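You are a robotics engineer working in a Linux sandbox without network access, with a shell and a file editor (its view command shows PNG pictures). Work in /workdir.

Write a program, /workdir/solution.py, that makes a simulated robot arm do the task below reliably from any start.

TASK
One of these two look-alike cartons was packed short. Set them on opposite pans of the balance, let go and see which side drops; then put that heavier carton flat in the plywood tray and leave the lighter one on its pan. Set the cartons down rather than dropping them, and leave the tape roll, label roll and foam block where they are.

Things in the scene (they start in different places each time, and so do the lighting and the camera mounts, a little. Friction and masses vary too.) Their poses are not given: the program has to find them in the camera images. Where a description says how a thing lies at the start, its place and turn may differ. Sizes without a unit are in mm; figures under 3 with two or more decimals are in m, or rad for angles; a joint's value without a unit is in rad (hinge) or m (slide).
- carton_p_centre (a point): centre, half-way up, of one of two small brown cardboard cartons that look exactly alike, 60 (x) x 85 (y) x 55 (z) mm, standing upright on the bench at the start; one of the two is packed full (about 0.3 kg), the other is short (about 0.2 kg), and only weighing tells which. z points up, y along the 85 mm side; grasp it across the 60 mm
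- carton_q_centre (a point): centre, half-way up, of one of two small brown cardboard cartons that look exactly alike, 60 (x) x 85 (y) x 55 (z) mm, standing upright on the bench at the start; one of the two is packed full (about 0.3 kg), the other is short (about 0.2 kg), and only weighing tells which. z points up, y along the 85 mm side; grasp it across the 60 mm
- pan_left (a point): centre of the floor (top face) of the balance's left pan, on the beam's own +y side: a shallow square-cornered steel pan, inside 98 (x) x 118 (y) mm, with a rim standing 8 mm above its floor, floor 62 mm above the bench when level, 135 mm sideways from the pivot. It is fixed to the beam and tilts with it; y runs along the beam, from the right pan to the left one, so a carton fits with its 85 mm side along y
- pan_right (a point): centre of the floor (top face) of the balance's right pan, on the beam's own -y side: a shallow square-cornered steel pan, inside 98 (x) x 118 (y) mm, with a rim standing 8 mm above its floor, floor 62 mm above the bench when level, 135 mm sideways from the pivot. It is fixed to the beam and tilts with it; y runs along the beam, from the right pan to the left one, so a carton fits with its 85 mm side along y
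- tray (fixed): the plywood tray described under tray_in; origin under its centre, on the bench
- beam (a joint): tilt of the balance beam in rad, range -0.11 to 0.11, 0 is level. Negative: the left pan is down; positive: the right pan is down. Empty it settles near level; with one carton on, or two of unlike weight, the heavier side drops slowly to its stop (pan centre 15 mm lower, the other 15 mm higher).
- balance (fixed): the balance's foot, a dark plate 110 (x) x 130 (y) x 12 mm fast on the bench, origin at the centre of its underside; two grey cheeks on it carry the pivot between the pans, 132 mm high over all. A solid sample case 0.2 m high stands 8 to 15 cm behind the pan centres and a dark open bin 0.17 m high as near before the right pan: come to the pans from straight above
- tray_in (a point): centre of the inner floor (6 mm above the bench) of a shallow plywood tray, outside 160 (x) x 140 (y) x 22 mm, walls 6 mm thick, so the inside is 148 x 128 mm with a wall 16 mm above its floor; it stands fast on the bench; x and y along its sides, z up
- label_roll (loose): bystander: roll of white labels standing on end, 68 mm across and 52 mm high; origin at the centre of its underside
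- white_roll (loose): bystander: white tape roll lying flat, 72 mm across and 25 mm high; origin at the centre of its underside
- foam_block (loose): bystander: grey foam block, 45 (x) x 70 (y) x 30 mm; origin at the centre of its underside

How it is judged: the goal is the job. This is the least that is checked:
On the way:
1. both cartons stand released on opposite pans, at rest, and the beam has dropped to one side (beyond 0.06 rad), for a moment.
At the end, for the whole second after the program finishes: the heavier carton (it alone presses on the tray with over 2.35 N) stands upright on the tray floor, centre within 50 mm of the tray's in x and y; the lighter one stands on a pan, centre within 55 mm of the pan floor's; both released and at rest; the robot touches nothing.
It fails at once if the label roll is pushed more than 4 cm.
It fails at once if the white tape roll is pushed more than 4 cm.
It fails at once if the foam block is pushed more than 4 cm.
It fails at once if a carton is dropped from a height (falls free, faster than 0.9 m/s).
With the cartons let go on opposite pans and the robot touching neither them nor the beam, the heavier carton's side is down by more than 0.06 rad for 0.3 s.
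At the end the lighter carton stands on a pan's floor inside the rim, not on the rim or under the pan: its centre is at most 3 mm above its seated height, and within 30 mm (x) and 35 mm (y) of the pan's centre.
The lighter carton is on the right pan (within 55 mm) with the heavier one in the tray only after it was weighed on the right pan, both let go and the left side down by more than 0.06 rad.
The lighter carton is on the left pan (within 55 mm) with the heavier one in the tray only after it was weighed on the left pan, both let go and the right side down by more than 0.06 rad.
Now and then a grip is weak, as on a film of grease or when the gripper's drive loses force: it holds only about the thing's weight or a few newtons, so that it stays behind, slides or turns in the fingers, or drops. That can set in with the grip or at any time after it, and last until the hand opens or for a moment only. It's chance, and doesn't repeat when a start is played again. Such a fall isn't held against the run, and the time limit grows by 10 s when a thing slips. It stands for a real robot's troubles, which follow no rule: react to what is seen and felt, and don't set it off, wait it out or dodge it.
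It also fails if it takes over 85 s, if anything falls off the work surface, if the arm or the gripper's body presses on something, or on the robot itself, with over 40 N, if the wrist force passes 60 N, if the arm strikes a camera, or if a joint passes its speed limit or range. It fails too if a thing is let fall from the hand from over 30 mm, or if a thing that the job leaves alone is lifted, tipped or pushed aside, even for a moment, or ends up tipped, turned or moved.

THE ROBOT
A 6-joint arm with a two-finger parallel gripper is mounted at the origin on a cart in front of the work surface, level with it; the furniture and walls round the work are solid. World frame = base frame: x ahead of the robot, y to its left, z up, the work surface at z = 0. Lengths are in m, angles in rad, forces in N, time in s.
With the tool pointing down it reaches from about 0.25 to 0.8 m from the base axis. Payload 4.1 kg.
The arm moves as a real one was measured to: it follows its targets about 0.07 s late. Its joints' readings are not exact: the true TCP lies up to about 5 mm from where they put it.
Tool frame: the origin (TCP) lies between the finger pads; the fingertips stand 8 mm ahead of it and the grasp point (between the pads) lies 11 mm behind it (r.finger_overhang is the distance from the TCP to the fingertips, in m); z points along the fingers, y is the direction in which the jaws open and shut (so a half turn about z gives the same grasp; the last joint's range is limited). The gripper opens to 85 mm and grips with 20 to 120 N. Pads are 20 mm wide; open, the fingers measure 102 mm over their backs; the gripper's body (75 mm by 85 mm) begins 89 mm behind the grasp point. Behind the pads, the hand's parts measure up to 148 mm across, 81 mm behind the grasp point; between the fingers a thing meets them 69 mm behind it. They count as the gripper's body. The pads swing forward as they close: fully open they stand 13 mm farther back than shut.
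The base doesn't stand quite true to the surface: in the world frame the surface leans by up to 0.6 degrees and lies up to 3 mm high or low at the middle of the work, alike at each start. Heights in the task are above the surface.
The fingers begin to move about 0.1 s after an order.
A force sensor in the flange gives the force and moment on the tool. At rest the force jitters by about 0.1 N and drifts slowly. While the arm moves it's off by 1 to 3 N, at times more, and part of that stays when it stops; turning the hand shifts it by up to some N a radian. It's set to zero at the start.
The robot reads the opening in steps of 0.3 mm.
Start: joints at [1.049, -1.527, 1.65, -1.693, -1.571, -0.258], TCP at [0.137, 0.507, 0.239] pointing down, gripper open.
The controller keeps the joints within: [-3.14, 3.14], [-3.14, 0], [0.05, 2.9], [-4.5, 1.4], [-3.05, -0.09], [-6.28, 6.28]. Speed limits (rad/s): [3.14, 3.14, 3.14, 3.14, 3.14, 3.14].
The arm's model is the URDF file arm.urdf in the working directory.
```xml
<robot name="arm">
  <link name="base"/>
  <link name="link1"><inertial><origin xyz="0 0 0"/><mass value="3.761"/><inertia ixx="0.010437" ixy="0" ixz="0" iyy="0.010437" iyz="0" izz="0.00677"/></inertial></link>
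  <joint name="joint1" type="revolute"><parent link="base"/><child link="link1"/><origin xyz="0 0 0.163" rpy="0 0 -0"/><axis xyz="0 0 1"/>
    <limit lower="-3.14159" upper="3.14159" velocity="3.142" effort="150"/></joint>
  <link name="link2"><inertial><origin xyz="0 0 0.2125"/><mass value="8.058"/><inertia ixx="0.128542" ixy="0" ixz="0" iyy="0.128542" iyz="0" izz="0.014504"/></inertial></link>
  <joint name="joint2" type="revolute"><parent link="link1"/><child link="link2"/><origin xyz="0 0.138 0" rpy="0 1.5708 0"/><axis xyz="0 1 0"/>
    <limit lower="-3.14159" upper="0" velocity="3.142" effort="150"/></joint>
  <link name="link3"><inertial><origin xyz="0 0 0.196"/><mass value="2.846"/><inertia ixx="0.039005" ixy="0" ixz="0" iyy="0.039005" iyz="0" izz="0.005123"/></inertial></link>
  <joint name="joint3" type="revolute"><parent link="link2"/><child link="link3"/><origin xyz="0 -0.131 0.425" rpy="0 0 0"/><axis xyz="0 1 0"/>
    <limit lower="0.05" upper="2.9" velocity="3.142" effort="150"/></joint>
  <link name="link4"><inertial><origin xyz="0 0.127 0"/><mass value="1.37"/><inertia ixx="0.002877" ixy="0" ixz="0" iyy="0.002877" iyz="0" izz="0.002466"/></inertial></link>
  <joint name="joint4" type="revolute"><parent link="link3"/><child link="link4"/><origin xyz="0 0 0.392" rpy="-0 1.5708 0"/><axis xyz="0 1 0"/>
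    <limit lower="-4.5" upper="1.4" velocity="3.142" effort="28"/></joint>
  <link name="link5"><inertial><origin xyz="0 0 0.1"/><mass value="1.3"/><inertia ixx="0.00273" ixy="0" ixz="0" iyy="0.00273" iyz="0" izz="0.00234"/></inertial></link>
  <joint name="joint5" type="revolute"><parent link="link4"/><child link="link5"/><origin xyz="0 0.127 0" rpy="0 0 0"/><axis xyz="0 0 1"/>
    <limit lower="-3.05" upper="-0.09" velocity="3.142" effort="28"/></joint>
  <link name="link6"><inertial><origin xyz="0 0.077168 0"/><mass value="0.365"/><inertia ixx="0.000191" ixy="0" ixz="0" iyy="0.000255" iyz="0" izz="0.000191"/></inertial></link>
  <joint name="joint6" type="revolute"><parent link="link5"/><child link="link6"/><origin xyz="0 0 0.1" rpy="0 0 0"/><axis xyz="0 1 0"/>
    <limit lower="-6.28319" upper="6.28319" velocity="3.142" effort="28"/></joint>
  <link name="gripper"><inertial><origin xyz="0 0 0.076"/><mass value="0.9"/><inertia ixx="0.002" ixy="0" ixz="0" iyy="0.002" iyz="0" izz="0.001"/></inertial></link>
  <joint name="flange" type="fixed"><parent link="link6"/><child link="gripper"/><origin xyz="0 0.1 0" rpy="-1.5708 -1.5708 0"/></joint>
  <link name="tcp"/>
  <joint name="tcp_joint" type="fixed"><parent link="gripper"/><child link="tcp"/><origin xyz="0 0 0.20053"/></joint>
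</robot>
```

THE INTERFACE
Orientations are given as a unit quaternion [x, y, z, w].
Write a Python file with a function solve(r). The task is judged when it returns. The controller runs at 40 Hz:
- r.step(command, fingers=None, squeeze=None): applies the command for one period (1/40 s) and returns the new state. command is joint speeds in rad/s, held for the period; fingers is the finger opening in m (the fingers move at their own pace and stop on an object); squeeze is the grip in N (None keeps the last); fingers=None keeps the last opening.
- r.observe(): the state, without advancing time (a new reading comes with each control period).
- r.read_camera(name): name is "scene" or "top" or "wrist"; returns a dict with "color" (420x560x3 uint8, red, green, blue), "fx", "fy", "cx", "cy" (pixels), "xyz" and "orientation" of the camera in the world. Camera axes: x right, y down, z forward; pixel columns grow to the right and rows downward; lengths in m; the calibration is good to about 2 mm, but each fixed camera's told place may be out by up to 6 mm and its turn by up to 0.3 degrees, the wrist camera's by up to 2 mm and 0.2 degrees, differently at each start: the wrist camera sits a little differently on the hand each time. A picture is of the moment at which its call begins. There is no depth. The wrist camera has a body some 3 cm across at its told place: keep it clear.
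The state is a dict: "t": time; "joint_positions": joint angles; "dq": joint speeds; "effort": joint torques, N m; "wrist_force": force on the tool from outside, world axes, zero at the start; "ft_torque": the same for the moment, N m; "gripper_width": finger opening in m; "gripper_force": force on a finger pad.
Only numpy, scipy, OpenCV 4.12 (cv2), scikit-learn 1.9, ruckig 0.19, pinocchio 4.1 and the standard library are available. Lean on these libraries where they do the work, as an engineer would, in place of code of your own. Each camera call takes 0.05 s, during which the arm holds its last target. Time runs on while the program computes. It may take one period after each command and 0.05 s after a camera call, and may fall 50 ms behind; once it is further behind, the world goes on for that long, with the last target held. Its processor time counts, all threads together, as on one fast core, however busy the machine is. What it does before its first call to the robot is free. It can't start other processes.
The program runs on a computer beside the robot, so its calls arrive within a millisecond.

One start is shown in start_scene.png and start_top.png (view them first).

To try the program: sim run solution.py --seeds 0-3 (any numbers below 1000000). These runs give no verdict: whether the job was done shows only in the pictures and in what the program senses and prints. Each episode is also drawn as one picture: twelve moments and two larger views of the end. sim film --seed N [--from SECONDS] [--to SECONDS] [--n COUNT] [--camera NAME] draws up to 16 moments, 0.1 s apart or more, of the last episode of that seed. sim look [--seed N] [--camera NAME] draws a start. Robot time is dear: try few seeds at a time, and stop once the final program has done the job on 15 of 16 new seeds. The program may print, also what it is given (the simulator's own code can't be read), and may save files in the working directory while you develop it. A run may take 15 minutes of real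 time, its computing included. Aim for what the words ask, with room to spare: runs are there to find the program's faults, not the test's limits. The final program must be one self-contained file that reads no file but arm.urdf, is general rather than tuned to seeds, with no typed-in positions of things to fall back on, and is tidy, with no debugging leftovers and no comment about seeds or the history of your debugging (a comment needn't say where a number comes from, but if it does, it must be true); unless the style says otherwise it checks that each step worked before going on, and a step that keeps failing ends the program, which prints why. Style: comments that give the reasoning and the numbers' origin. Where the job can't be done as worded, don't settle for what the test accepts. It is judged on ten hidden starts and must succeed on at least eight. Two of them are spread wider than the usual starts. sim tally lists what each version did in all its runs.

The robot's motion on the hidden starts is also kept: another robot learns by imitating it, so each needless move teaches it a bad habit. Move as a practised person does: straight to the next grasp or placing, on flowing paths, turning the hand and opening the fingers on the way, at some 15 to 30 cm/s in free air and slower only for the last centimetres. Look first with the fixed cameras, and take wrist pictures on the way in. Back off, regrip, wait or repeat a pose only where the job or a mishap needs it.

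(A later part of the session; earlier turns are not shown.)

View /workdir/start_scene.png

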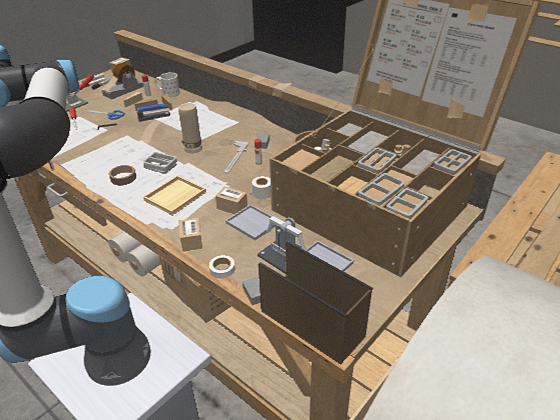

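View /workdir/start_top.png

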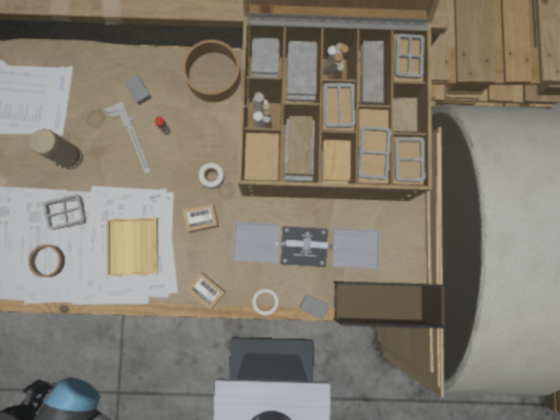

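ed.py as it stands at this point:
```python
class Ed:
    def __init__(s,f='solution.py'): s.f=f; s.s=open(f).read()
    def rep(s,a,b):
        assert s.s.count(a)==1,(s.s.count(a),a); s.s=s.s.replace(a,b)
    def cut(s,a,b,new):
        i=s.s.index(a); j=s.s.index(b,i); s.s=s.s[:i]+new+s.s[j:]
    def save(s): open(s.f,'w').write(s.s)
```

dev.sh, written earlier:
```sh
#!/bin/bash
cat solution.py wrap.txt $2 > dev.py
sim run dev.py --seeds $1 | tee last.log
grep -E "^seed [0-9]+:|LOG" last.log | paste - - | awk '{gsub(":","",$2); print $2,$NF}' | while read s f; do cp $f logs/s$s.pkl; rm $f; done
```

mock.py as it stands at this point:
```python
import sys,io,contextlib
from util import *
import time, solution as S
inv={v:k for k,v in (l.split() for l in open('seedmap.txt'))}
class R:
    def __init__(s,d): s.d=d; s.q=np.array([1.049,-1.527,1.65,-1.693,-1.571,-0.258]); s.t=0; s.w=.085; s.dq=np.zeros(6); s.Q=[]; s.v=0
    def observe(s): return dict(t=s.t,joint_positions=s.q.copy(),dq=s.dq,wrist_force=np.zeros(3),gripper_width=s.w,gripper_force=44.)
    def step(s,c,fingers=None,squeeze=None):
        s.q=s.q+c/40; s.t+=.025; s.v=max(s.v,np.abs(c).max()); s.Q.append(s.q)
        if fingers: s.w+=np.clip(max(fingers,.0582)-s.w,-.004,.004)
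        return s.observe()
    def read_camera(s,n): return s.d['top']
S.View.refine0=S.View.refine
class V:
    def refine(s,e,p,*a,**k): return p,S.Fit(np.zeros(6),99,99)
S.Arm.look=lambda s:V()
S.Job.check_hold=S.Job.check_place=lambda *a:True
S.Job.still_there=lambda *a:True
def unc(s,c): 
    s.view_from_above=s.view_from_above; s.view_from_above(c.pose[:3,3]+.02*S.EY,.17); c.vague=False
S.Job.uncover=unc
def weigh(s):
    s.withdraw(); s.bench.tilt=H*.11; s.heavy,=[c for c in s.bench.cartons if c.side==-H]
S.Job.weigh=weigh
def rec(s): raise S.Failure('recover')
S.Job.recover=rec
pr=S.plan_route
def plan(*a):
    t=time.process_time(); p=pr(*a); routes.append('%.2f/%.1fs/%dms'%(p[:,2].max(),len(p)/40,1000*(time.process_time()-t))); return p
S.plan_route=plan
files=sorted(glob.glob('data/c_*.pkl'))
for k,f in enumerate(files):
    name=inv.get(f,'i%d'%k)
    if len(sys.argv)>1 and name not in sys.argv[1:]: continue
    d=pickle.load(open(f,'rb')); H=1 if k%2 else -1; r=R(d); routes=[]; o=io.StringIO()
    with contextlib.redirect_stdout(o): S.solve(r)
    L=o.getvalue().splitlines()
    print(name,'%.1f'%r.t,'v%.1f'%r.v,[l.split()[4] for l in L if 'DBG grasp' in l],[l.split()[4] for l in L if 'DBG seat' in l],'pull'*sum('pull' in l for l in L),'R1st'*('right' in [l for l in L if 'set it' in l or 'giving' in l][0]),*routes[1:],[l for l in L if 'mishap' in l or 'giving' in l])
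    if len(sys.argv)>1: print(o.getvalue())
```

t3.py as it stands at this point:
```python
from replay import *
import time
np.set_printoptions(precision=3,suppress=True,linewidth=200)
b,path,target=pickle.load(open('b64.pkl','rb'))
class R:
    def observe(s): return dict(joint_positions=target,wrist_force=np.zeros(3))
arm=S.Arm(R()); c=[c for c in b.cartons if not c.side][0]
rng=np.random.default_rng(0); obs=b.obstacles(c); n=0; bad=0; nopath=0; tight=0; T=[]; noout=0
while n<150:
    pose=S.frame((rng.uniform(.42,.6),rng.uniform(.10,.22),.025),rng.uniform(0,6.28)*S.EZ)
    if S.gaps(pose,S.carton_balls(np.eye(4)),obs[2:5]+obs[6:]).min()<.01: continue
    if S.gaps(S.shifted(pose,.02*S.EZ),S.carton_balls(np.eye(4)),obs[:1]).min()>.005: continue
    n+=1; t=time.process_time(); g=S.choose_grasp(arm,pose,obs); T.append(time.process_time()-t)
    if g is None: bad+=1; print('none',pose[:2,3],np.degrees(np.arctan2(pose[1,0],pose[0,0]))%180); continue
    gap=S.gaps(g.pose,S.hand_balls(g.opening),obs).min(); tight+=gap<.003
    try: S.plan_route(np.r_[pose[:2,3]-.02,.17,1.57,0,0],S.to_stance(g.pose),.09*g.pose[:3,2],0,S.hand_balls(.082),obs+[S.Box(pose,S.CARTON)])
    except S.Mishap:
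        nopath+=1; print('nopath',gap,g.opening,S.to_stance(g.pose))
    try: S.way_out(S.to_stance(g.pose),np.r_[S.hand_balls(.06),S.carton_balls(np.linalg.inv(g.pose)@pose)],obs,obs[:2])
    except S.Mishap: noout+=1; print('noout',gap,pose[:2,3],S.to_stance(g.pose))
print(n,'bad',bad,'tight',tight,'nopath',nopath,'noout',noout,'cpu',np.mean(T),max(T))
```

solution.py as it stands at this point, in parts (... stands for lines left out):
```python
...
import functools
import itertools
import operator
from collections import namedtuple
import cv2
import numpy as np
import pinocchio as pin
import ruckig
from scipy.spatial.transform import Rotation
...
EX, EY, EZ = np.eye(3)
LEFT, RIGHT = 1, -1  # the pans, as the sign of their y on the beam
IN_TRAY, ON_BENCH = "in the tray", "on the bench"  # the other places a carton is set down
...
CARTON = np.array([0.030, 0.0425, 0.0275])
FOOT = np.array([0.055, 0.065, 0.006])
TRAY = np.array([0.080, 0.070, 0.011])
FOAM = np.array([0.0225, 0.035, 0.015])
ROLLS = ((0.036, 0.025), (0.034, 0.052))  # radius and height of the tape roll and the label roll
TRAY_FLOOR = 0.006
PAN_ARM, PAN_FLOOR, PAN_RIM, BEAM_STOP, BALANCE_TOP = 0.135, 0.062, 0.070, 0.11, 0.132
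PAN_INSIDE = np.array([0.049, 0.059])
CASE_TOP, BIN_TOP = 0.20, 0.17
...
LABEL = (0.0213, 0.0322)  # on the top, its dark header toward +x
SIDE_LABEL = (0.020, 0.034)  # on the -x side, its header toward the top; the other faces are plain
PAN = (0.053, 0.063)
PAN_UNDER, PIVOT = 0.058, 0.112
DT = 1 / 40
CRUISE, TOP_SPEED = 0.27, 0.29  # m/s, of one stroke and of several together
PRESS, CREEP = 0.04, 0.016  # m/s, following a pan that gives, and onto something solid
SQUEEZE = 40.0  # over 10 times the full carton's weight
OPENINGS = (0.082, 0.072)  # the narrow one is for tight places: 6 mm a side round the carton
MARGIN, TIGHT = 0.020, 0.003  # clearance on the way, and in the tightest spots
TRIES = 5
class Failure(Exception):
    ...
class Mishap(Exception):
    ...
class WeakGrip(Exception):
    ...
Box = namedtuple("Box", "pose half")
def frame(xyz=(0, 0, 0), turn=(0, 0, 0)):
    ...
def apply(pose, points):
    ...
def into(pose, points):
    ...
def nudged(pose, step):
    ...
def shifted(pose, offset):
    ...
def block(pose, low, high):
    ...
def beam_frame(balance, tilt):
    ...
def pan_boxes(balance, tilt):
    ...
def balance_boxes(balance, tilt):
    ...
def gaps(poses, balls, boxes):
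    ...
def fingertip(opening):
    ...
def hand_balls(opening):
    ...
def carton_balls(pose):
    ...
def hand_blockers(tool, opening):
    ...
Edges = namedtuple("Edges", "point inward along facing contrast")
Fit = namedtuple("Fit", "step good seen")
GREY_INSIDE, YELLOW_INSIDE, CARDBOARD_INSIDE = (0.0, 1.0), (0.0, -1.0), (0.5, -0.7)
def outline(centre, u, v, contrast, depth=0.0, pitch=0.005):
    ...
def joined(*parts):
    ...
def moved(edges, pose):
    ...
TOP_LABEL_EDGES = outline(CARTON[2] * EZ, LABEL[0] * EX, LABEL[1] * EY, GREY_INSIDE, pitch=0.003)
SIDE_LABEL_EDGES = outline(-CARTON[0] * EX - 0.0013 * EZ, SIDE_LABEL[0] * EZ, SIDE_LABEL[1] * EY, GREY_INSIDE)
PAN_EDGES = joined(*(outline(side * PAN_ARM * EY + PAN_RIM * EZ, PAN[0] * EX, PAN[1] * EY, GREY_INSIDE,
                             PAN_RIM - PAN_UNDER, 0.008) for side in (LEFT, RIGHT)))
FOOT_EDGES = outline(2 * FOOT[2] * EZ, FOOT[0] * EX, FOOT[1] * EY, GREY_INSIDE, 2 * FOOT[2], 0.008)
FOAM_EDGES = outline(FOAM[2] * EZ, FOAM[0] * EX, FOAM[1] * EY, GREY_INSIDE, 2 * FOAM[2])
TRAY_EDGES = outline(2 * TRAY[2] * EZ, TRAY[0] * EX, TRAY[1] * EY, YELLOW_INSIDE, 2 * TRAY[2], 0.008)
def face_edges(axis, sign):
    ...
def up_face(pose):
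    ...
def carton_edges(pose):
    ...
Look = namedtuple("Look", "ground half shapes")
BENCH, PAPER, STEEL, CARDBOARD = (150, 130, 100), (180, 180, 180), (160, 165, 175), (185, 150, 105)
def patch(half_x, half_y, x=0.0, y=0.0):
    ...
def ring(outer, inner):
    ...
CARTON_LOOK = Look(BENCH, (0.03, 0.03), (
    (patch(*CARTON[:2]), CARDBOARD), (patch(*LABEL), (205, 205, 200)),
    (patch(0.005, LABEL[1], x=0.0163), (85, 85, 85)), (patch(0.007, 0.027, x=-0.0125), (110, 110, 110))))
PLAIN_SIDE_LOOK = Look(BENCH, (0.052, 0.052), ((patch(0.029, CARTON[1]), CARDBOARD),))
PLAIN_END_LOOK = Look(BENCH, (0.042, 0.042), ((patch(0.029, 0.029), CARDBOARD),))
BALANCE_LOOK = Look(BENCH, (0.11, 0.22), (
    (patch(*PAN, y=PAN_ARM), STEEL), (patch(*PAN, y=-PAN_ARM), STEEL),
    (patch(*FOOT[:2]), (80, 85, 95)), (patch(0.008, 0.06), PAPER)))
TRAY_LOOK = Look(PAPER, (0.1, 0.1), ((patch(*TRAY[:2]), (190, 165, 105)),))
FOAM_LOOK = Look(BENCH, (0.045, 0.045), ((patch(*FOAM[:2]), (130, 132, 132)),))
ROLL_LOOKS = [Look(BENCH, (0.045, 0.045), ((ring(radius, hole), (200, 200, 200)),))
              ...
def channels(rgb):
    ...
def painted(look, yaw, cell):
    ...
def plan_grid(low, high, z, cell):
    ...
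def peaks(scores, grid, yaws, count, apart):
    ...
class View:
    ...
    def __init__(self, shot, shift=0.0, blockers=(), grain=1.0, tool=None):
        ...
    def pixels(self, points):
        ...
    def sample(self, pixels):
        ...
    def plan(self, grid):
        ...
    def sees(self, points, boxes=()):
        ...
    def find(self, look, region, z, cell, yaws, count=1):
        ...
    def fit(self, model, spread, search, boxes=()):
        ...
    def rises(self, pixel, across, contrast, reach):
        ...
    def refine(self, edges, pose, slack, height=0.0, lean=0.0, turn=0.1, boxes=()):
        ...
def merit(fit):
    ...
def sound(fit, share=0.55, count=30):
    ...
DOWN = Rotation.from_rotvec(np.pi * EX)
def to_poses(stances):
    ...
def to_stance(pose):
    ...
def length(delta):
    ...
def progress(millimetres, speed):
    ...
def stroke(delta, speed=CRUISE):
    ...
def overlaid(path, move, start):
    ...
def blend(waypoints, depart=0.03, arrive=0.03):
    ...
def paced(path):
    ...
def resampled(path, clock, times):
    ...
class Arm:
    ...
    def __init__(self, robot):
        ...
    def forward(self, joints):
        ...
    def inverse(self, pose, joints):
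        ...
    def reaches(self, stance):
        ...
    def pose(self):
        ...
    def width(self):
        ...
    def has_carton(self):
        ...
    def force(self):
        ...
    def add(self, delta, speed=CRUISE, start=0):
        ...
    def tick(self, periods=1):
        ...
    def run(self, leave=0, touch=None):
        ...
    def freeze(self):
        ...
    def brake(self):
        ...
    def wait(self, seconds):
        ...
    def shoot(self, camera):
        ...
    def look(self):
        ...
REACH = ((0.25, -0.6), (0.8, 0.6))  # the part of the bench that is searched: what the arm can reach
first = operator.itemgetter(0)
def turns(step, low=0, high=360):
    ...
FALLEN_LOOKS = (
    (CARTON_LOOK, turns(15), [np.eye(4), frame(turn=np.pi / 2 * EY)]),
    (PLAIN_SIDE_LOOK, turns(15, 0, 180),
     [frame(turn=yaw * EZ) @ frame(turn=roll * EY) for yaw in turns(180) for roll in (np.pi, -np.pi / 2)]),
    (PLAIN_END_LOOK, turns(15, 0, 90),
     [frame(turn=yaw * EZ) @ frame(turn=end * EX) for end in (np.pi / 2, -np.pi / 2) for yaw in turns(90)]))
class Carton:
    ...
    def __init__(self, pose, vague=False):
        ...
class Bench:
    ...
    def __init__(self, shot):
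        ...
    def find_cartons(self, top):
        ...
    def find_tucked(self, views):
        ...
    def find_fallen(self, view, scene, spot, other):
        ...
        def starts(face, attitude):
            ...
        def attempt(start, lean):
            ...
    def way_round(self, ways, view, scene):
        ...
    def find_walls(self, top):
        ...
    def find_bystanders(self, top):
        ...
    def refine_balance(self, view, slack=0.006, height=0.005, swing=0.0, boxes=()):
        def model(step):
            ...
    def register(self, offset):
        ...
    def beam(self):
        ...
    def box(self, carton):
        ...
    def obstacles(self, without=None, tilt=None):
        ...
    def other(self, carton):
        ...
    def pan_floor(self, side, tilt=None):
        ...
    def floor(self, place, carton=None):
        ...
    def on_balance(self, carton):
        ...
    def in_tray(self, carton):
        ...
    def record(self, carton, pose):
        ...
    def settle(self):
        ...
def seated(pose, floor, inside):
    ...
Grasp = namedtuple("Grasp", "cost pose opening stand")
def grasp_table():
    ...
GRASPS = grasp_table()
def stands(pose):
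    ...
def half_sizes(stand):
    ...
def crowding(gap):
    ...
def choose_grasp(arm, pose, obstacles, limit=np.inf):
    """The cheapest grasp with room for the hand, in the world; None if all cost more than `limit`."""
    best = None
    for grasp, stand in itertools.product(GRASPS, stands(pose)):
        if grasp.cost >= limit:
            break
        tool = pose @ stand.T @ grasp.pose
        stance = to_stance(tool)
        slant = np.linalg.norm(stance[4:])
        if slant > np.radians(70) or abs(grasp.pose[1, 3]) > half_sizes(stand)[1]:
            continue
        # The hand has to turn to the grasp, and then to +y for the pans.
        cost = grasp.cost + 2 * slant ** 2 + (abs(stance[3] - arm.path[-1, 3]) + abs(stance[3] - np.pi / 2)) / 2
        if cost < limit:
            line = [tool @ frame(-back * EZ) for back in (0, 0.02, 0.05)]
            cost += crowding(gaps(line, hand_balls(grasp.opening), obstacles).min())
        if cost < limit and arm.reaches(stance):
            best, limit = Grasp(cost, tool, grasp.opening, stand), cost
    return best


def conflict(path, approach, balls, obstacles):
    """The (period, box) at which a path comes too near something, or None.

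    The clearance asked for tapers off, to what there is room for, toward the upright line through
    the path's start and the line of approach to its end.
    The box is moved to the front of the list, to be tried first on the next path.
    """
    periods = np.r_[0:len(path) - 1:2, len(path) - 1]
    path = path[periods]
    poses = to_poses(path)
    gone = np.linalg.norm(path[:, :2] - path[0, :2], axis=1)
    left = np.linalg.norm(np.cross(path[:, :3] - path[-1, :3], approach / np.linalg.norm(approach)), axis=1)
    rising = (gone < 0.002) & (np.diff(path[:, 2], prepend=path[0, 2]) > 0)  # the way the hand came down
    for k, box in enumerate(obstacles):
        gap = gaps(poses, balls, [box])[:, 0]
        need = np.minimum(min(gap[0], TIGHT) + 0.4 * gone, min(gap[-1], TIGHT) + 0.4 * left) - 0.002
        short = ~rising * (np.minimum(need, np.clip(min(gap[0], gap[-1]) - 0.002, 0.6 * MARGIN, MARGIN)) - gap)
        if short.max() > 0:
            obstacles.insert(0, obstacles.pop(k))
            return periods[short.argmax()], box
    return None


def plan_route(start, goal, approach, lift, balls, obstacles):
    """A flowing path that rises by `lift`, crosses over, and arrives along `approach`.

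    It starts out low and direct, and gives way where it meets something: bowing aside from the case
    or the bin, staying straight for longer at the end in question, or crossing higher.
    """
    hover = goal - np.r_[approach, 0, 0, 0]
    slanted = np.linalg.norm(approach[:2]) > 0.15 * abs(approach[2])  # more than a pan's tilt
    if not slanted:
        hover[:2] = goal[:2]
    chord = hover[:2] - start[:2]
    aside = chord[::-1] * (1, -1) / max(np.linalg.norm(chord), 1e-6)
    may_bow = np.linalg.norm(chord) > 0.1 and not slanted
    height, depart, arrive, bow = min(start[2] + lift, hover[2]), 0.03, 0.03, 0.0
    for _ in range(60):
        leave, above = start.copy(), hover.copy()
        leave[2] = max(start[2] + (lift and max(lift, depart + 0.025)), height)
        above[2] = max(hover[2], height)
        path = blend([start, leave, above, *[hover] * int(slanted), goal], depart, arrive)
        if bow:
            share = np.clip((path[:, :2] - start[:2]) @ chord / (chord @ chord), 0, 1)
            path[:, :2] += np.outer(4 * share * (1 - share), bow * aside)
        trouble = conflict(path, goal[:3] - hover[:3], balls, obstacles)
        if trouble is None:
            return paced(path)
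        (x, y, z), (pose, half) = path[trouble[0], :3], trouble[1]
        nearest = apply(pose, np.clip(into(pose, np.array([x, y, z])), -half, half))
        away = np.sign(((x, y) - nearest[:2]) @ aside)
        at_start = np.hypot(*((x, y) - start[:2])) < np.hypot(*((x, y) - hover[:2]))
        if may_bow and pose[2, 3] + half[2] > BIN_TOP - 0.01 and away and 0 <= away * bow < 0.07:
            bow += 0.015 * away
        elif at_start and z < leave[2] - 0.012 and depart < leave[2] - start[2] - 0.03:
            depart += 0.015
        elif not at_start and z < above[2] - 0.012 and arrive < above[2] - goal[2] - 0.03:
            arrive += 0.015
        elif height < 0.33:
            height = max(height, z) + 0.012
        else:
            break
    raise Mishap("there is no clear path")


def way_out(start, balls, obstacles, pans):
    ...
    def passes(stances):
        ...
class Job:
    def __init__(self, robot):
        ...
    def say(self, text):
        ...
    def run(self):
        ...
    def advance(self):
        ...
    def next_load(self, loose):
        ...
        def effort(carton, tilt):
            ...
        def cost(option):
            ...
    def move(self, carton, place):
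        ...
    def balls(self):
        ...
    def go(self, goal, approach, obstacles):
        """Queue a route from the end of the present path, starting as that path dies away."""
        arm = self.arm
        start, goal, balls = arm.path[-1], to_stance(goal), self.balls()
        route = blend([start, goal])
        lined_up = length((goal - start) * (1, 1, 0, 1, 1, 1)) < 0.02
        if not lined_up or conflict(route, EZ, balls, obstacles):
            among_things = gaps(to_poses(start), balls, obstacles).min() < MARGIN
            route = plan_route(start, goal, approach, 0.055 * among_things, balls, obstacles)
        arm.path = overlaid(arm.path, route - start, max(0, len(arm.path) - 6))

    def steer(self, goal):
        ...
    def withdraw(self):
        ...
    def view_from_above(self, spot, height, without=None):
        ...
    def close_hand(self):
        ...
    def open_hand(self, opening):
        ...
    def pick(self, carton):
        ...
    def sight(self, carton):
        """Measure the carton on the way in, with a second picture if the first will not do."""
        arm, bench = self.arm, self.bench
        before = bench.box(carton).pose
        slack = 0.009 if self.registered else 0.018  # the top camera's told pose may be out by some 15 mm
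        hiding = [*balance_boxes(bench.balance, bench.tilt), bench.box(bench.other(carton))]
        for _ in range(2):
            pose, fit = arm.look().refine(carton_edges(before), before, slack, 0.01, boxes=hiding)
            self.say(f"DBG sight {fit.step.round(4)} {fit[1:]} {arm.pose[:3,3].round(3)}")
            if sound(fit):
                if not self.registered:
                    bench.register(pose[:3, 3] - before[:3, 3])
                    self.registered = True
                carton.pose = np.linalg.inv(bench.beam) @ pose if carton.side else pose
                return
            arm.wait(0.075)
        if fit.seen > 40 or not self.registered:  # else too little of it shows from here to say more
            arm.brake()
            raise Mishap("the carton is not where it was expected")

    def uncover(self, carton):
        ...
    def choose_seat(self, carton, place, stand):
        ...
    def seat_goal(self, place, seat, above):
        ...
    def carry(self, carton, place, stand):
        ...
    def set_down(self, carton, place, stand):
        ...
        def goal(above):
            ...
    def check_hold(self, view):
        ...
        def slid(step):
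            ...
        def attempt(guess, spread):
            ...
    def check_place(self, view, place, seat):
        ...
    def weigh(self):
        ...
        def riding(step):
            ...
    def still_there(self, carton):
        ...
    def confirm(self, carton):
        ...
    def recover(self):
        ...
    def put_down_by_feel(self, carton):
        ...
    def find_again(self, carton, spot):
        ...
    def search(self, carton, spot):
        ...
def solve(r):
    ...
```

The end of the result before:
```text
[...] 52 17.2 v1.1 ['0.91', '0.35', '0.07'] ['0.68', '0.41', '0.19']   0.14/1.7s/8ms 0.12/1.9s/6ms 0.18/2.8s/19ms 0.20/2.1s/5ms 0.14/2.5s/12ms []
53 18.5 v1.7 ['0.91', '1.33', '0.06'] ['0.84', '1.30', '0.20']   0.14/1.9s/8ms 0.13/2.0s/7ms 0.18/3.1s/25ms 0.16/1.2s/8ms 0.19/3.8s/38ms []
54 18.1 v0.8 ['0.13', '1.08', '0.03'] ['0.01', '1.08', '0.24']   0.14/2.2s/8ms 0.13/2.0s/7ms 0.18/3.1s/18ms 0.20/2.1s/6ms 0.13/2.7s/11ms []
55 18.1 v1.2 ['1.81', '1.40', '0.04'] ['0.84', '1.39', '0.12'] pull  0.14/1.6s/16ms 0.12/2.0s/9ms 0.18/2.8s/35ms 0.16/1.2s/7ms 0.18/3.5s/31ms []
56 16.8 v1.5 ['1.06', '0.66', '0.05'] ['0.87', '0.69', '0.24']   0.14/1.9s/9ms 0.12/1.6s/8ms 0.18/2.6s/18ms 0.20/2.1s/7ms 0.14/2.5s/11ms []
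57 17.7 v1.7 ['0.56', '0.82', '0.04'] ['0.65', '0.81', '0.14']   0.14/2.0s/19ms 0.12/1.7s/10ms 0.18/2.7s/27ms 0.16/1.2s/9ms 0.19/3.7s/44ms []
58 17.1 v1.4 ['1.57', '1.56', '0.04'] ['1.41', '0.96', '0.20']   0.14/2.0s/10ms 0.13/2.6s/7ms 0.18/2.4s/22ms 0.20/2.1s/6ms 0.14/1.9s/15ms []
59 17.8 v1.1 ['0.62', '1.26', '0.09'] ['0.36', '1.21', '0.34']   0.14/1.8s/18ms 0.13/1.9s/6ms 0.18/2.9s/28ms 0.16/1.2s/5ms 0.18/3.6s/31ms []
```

```bash
cd /workdir && cat > dbgroute.py <<'E'
import solution as S, numpy as np, sys
np.set_printoptions(precision=3,suppress=True,linewidth=200)
pr=S.plan_route; cf=S.conflict
def plan(*a):
    L=[]
    def c(path,*x):
        t=cf(path,*x)
        if t: L.append((path[t[0]],path[:,2].max().round(3),t[1].pose[:3,3],t[1].half,S.gaps(S.to_poses(path[[t[0],-1]]),x[1],[t[1]]).ravel()))
        return t
    S.conflict=c
    try: return pr(*a)
    except S.Mishap:
        print(a[:4],file=sys.stderr)
        for l in L[::4]: print(*l,file=sys.stderr)
        raise
    finally: S.conflict=cf
S.plan_route=plan
E
python -c "
import dbgroute,sys
sys.argv=['m','41']; exec(open('mock.py').read())" | tail -8; python -c "
import dbgroute
exec(open('t3.py').read())"
```

```text
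  2.3 s  DBG seat 1.57 [ 0.    -0.002  0.028] 0.082 [ 0.563 -0.111  0.084  1.648 -0.    -0.   ]
  5.4 s  DBG touch False [ 0.    -0.     0.002]
  5.5 s  DBG released [0. 0. 0. 0. 0. 0.] (99, 99) [ 0.    -0.002  0.029]
  5.5 s  set it on the right pan
  7.5 s  DBG grasp 10.48 [0.604 0.187 0.023 2.932 0.08  0.376] 0.082
  7.5 s  mishap: there is no clear path
giving up: recover

none [0.537 0.133] 72.82650816178462
none [0.523 0.101] 98.01270036303755
nopath 0.012083188518881797 0.082 [ 0.524  0.166  0.024  0.247 -0.234  0.931]
noout 0.001705239415168762 [0.483 0.121] [ 0.46   0.092  0.015  0.889  0.434 -0.352]
none [0.545 0.139] 63.115496898225835
none [0.551 0.11 ] 126.9232523343178
none [0.515 0.127] 99.77397917312703
150 bad 5 tight 8 nopath 1 noout 1 cpu 0.7268113956666665 3.616570146000001
(array([0.546, 0.199, 0.17 , 1.571, 0.   , 0.   ]), array([0.604, 0.187, 0.023, 2.932, 0.08 , 0.376]), array([-0.033,  0.007, -0.083]), np.float64(0.0))
[0.626 0.182 0.09  2.885 0.077 0.363] 0.17 [ 0.737 -0.141  0.1  ] [0.075 0.254 0.1  ] [0.001 0.017]
[0.637 0.18  0.11  2.932 0.08  0.376] 0.17 [ 0.737 -0.141  0.1  ] [0.075 0.254 0.1  ] [-0.013  0.017]
[0.637 0.18  0.11  2.932 0.08  0.376] 0.17 [ 0.737 -0.141  0.1  ] [0.075 0.254 0.1  ] [-0.013  0.017]
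[0.637 0.18  0.11  2.932 0.08  0.376] 0.179 [ 0.737 -0.141  0.1  ] [0.075 0.254 0.1  ] [-0.013  0.017]
[0.637 0.18  0.11  2.932 0.08  0.376] 0.203 [ 0.737 -0.141  0.1  ] [0.075 0.254 0.1  ] [-0.013  0.017]
[0.637 0.18  0.113 2.932 0.08  0.376] 0.227 [ 0.737 -0.141  0.1  ] [0.075 0.254 0.1  ] [-0.013  0.017]
[0.637 0.18  0.11  2.932 0.08  0.376] 0.251 [ 0.737 -0.141  0.1  ] [0.075 0.254 0.1  ] [-0.013  0.017]
[0.637 0.18  0.11  2.932 0.08  0.376] 0.287 [ 0.737 -0.141  0.1  ] [0.075 0.254 0.1  ] [-0.013  0.017]
[0.637 0.18  0.11  2.932 0.08  0.376] 0.31 [ 0.737 -0.141  0.1  ] [0.075 0.254 0.1  ] [-0.013  0.017]
[0.637 0.18  0.11  2.932 0.08  0.376] 0.328 [ 0.737 -0.141  0.1  ] [0.075 0.254 0.1  ] [-0.013  0.017]
(array([0.483, 0.141, 0.17 , 1.57 , 0.   , 0.   ]), array([ 0.524,  0.166,  0.024,  0.247, -0.234,  0.931]), array([-0.071, -0.018, -0.052]), 0)
[ 0.565  0.172  0.102  0.611 -0.17   0.675] 0.17 [ 0.744 -0.14   0.098] [0.075 0.254 0.1  ] [0.013 0.04 ]
[ 0.591  0.183  0.151  0.3   -0.225  0.894] 0.17 [ 0.744 -0.14   0.098] [0.075 0.254 0.1  ] [0.015 0.04 ]
[ 0.591  0.183  0.151  0.3   -0.225  0.894] 0.17 [ 0.744 -0.14   0.098] [0.075 0.254 0.1  ] [0.015 0.04 ]
[ 0.594  0.183  0.146  0.272 -0.23   0.913] 0.179 [ 0.744 -0.14   0.098] [0.075 0.254 0.1  ] [0.016 0.04 ]
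[ 0.594  0.183  0.149  0.272 -0.23   0.913] 0.215 [ 0.744 -0.14   0.098] [0.075 0.254 0.1  ] [0.016 0.04 ]
[ 0.593  0.183  0.154  0.285 -0.228  0.904] 0.239 [ 0.744 -0.14   0.098] [0.075 0.254 0.1  ] [0.016 0.04 ]
[ 0.594  0.183  0.149  0.272 -0.23   0.913] 0.263 [ 0.744 -0.14   0.098] [0.075 0.254 0.1  ] [0.016 0.04 ]
[ 0.594  0.183  0.148  0.272 -0.23   0.913] 0.287 [ 0.744 -0.14   0.098] [0.075 0.254 0.1  ] [0.016 0.04 ]
[ 0.594  0.183  0.147  0.272 -0.23   0.913] 0.311 [ 0.744 -0.14   0.098] [0.075 0.254 0.1  ] [0.016 0.04 ]
```

```bash
cd /workdir && python - <<'E'
from ed import Ed
e=Ed()
e.rep("def conflict(path, approach, balls, obstacles):","def conflict(path, approach, balls, obstacles, margin):")
e.rep("0.6 * MARGIN, MARGIN)) - gap)","0.6 * margin, margin)) - gap)")
e.rep('''def plan_route(start, goal, approach, lift, balls, obstacles):
    """A flowing path that rises by `lift`, crosses over, and arrives along `approach`.
''','''def plan_route(start, goal, approach, lift, balls, obstacles, margin):
    """A flowing path that rises by `lift`, crosses over, and arrives along `approach`; or None.
''')
e.rep("conflict(path, goal[:3] - hover[:3], balls, obstacles)","conflict(path, goal[:3] - hover[:3], balls, obstacles, margin)")
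e.rep('''            break
    raise Mishap("there is no clear path")
''','''            break
    return None
''')
e.rep('''        if not lined_up or conflict(route, EZ, balls, obstacles):
            among_things = gaps(to_poses(start), balls, obstacles).min() < MARGIN
            route = plan_route(start, goal, approach, 0.055 * among_things, balls, obstacles)
''','''        if not lined_up or conflict(route, EZ, balls, obstacles, MARGIN):
            lift = 0.055 * (gaps(to_poses(start), balls, obstacles).min() < MARGIN)
            route = plan_route(start, goal, approach, lift, balls, obstacles, MARGIN)
            if route is None:  # a tight corner: make do with a shorter run-in and less clearance
                route = plan_route(start, goal, 0.55 * approach, lift, balls, obstacles, MARGIN / 3)
            if route is None:
                raise Mishap("there is no clear path")
''')
e.save()
e=Ed('mock.py'); e.rep("routes.append('%.2f/%.1fs/%dms'%(p[:,2].max(),len(p)/40,1000*(time.process_time()-t)))","routes.append('None' if p is None else '%.2f/%.1fs/%dms'%(p[:,2].max(),len(p)/40,1000*(time.process_time()-t)))"); e.save()
e=Ed('t3.py'); e.cut("    try: S.plan_route","    try: S.way_out",'''    if all(S.plan_route(np.r_[pose[:2,3]-.02,.17,1.57,0,0],S.to_stance(g.pose),k*g.pose[:3,2],0,S.hand_balls(.082),obs+[S.Box(pose,S.CARTON)],m) is None for k,m in ((.09,.02),(.05,.0067))):
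        nopath+=1; print('nopath',gap,g.opening,S.to_stance(g.pose))
'''); e.save()
E
python mock.py 41 30 38 | grep -v DBG; python t3.py; ./dev.sh 64,65
```

```text
30 20.4 v2.3 ['1.31', '10.04', '1.49'] ['0.96', '0.76', '0.15'] pull R1st 0.17/2.5s/19ms 0.17/2.0s/11ms 0.17/3.4s/15ms 0.16/1.6s/11ms 0.15/1.4s/9ms 0.14/2.0s/20ms []
  3.0 s  grasped a carton
  6.1 s  set it on the right pan
 11.6 s  grasped a carton
 14.6 s  set it on the left pan
 16.8 s  grasped a carton
 19.8 s  set it in the tray
 20.4 s  done

38 20.4 v1.4 ['0.87', '4.16', '0.05'] ['0.96', '1.41', '0.11'] pull R1st 0.18/2.6s/36ms 0.17/2.0s/20ms 0.17/1.7s/7ms 0.15/2.0s/10ms 0.16/1.6s/11ms 0.19/3.5s/50ms []
  2.5 s  grasped a carton
  5.8 s  set it on the right pan
  9.5 s  grasped a carton
 13.0 s  set it on the left pan
 15.4 s  grasped a carton
 19.8 s  set it in the tray
 20.4 s  done

41 7.5 v1.6 ['1.36', '10.48'] ['1.57']  R1st 0.18/2.5s/25ms 0.17/2.0s/14ms None None ['  7.5 s  mishap: there is no clear path', 'giving up: recover']
  2.3 s  grasped a carton
  5.5 s  set it on the right pan
  7.5 s  mishap: there is no clear path
giving up: recover

none [0.537 0.133] 72.82650816178462
none [0.523 0.101] 98.01270036303755
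noout 0.001705239415168762 [0.483 0.121] [ 0.46   0.092  0.015  0.889  0.434 -0.352]
none [0.545 0.139] 63.115496898225835
none [0.551 0.11 ] 126.9232523343178
none [0.515 0.127] 99.77397917312703
150 bad 5 tight 8 nopath 0 noout 1 cpu 0.6434623470799998 2.898321299999999
seed 64: ran (21.87 s, 0.52 s of it while the program computed)
  peaks (forces smoothed over 0.04 s; joint_speed as a share of its limit): {'wrist_N': 11.01, 'joint_speed': 0.57}
  printed:
    DBG tucked 29451.875
      0.0 s  DBG grasp 0.62 [ 0.675  0.209  0.022  2.063 -0.    -0.   ] 0.082
      2.6 s  DBG sight [-0.0002 -0.0015 -0.0025 -0.     -0.      0.0162] (74, 77) [0.621 0.238 0.125]
      3.5 s  grasped a carton
      3.5 s  DBG seat 1.04 [ 0.004  -0.002   0.0275] 0.082 [ 0.521 -0.158  0.082  1.592  0.     0.   ]
      5.6 s  DBG hold [-0.0004 -0.0007  0.0008 -0.0028] (96, 100)
      5.6 s  DBG balance True [-0.0005 -0.0049 -0.0021] 0.000
      6.6 s  DBG touch False [-0.0001 -0.0003  0.0022]
      6.9 s  DBG released [-0.     -0.0003 -0.0009 -0.0117 -0.0219  0.0001] (114, 116) [ 0.0038 -0.0025  0.0288]
      6.9 s  set it on the right pan
    DBG tucked 510187.06
      9.0 s  DBG uncover Fit(step=array([ 8.97608812e-04,  2.32285197e-03, -2.42502778e-07, -9.14796051e-08,
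            7.94661744e-09, -7.86596959e-02]), good=52, seen=60) [0.54111765 0.1457514  0.02297487] 1.361356816555577
      9.0 s  DBG grasp 6.50 [0.58  0.137 0.018 2.853 0.06  0.201] 0.082
     10.3 s  DBG sight [ 0.0004 -0.0005 -0.0006 -0.     -0.     -0.0041] (50, 57) [0.578 0.136 0.122]
     11.2 s  grasped a carton
     11.2 s  DBG pull [0.04       0.06928203 0.004      0.         0.         0.        ]
     11.2 s  DBG seat 1.29 [0.     0.002  0.0275] 0.082 [0.51  0.073 0.091 1.604 0.319 0.011]
     13.5 s  DBG hold [ 0.001  -0.0005  0.0005 -0.0024] (123, 126)
     13.5 s  DBG balance False [0. 0. 0.] 0.110
     14.4 s  DBG touch False [-0.0001  0.0001  0.0002]
     14.7 s  DBG released [ 0.0002 -0.002  -0.0069 -0.0556 -0.0227 -0.0054] (128, 128) [-0.      0.0001  0.0209]
     14.7 s  set it on the left pan
     15.4 s  DBG confirm top [ 0.0006  0.002  -0.     -0.      0.     -0.0135] (128, 128)
     15.4 s  DBG weigh [-1.09e-01  0.00e+00 -1.00e-04] (128, 128)
     15.7 s  DBG weigh [-1.089e-01  1.000e-04 -1.000e-04] (128, 128)
     15.7 s  the left pan is down (-0.109 rad)
     15.7 s  DBG grasp 0.04 [ 0.509  0.106  0.065  1.598 -0.109 -0.004] 0.082
     16.2 s  DBG sight [ 0.0001  0.      0.0001 -0.     -0.      0.    ] (128, 128) [0.51  0.088 0.148]
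     17.1 s  grasped a carton
     17.1 s  DBG seat 0.16 [0.     0.     0.0275] 0.082 [ 0.54   0.425  0.026  1.709 -0.    -0.   ]
     18.9 s  DBG hold [-0.0002 -0.0008 -0.0003 -0.0037] (97, 103)
     18.9 s  DBG tray [-0.0026 -0.0006 -0.0019 -0.     -0.      0.0173] (50, 50)
     19.6 s  DBG touch True [-0.0001 -0.0001  0.0005]
     19.8 s  DBG released [-0.0003 -0.0008 -0.0003 -0.0114 -0.0153  0.0036] (97, 116) [-0.0005 -0.0008  0.0278]
     19.8 s  set it in the tray
     20.5 s  DBG confirm top [ 0.0001  0.0034 -0.     -0.      0.     -0.0171] (128, 128)
     20.5 s  done
    LOG logs/1799220343412828557.pkl
seed 65: ran (21.94 s, 0.59 s of it while the program computed)
  peaks (forces smoothed over 0.04 s; joint_speed as a share of its limit): {'wrist_N': 12.03, 'joint_speed': 0.55}
  printed:
    DBG tucked 19823.68
      0.0 s  DBG grasp 0.56 [ 0.387  0.227  0.022  0.878  0.    -0.   ] 0.082
      1.8 s  DBG sight [ 0.0013 -0.     -0.0039  0.      0.      0.015 ] (99, 102) [0.347 0.272 0.132]
      2.7 s  grasped a carton
      2.7 s  DBG seat 0.83 [ 0.     -0.002   0.0275] 0.082 [ 0.521 -0.191  0.08   1.723  0.     0.   ]
      4.9 s  DBG hold [-0.0015 -0.0012 -0.0011  0.0001] (102, 104)
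      4.9 s  DBG balance True [ 0.0014 -0.0044 -0.0005] -0.007
      5.9 s  DBG touch True [ 0.0001 -0.0005 -0.    ]
      6.2 s  DBG released [-0.0002  0.0002  0.0004 -0.0053 -0.0212  0.0009] (114, 114) [-0.0001 -0.0022  0.0279]
      6.2 s  set it on the right pan
    DBG tucked 316856.28
      8.2 s  DBG uncover Fit(step=array([ 1.37709934e-03, -1.96215340e-04, -6.42176170e-08,  1.65968507e-08,
            4.74559580e-08,  1.27935714e-02]), good=30, seen=30) [0.49869145 0.10240055 0.02567148] -1.4660765716752373
      8.2 s  DBG grasp 5.17 [ 0.54   0.107  0.021  3.259 -0.025  0.208] 0.082
      9.9 s  DBG sight [ 0.0019 -0.0007 -0.0021  0.      0.      0.0127] (29, 32) [0.542 0.108 0.121]
     10.1 s  DBG sight [ 0.0017 -0.0004 -0.0021  0.      0.      0.0091] (29, 32) [0.551 0.109 0.102]
     10.8 s  grasped a carton
     10.8 s  DBG pull [0.07277422 0.06106482 0.004      0.         0.         0.        ]
     10.8 s  DBG seat 1.57 [0.     0.002  0.0275] 0.082 [0.485 0.038 0.094 1.734 0.315 0.052]
     13.4 s  DBG hold [-0.0016 -0.0005  0.0014 -0.003 ] (107, 126)
     13.4 s  DBG balance True [ 0.002   0.0022 -0.003 ] 0.110
     14.4 s  DBG touch False [0.0001 0.     0.0004]
     14.6 s  DBG released [ 0.0002 -0.0008 -0.0014 -0.0343 -0.0326 -0.0125] (128, 128) [0.0002 0.0012 0.0266]
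     14.6 s  set it on the left pan
     15.3 s  DBG confirm top [-0.0034 -0.0012  0.     -0.     -0.     -0.0207] (128, 128)
     15.3 s  DBG weigh [-0.0984  0.      0.0003] (128, 128)
     15.7 s  DBG weigh [-0.098   0.0001  0.0003] (128, 128)
     15.7 s  the left pan is down (-0.098 rad)
     15.7 s  DBG grasp 0.10 [ 0.481  0.073  0.066  1.73  -0.097 -0.017] 0.082
     16.2 s  DBG sight [ 0.      0.0005  0.0006 -0.     -0.     -0.0026] (128, 128) [0.483 0.06  0.15 ]
     17.1 s  grasped a carton
     17.1 s  DBG seat 0.19 [0.     0.     0.0275] 0.082 [ 0.542  0.434  0.024  1.562 -0.    -0.   ]
     19.0 s  DBG hold [-0.0002 -0.0011 -0.0006 -0.0055] (97, 103)
     19.0 s  DBG tray [-0.0024  0.0021  0.0009  0.     -0.      0.0126] (50, 50)
     19.6 s  DBG touch True [-0.0001 -0.0001  0.0016]
     19.9 s  DBG released [-0.0005 -0.0011 -0.0007 -0.0078 -0.0162  0.0022] (94, 116) [-0.0005 -0.0012  0.0283]
     19.9 s  set it in the tray
     20.6 s  DBG confirm top [-0.0042  0.0011 -0.      0.     -0.     -0.0232] (128, 128)
     20.6 s  done
    LOG logs/1799220349176355184.pkl
seed 64 drawn, picture: /workdir/pics/film_83_64.png
seed 65 drawn, picture: /workdir/pics/film_83_65.png
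2 run
```

```bash
cd /workdir && python - <<'E'
from ed import Ed
e=Ed()
e.rep('''            line = [tool @ frame(-back * EZ) for back in (0, 0.02, 0.05)]
''','''            line = [tool @ frame(-back * EZ) for back in (0, 0.02, 0.05)]  # the shortest run-in
            line += [shifted(line[-1], up * EZ) for up in (0.025, 0.05)]  # and the way down to it
''')
e.rep('''            if sound(fit):
                if not self.registered:''','''            if sound(fit, count=20):
                if not self.registered:''')
e.save()
E
python mock.py 41 30 38 27 55| grep -v DBG | grep '\['; python t3.py
```

```text
27 16.8 v1.7 ['5.50', '1.06', '0.13'] ['1.26', '0.96', '0.33'] pull R1st 0.19/2.5s/41ms 0.16/2.2s/23ms 0.16/1.9s/19ms 0.16/1.2s/8ms 0.14/2.4s/16ms []
30 8.1 v1.2 ['1.31'] ['0.96']  R1st 0.17/2.5s/37ms 0.17/2.0s/16ms ['giving up: there is no room to grasp the carton']
38 20.4 v1.4 ['0.87', '4.16', '0.05'] ['0.96', '1.41', '0.11'] pull R1st 0.18/2.6s/20ms 0.17/2.0s/8ms 0.17/1.7s/5ms 0.15/2.0s/11ms 0.16/1.6s/11ms 0.19/3.5s/23ms []
41 7.5 v1.6 ['1.36', '10.48'] ['1.57']  R1st 0.18/2.5s/124ms 0.17/2.0s/10ms None None ['  7.5 s  mishap: there is no clear path', 'giving up: recover']
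55 18.1 v1.2 ['1.81', '1.40', '0.04'] ['0.84', '1.39', '0.12'] pull  0.14/1.6s/10ms 0.12/2.0s/5ms 0.18/2.8s/18ms 0.16/1.2s/4ms 0.18/3.5s/17ms []
none [0.544 0.147] 48.610086066643134
none [0.481 0.118] 162.03998296171974
none [0.563 0.128] 18.71817425343615
none [0.521 0.131] 86.95915013045445
none [0.537 0.133] 72.82650816178462
none [0.476 0.132] 130.56575005061143
none [0.523 0.101] 98.01270036303755
none [0.534 0.16 ] 58.84578239551749
noout 0.001705239415168762 [0.483 0.121] [ 0.46   0.092  0.015  0.889  0.434 -0.352]
none [0.545 0.139] 63.115496898225835
none [0.466 0.109] 6.437646255261966
none [0.551 0.11 ] 126.9232523343178
none [0.491 0.124] 157.4746670580153
none [0.515 0.127] 99.77397917312703
none [0.532 0.15 ] 41.00042221760006
150 bad 14 tight 9 nopath 0 noout 1 cpu 0.74556492822 3.225161371000002
```

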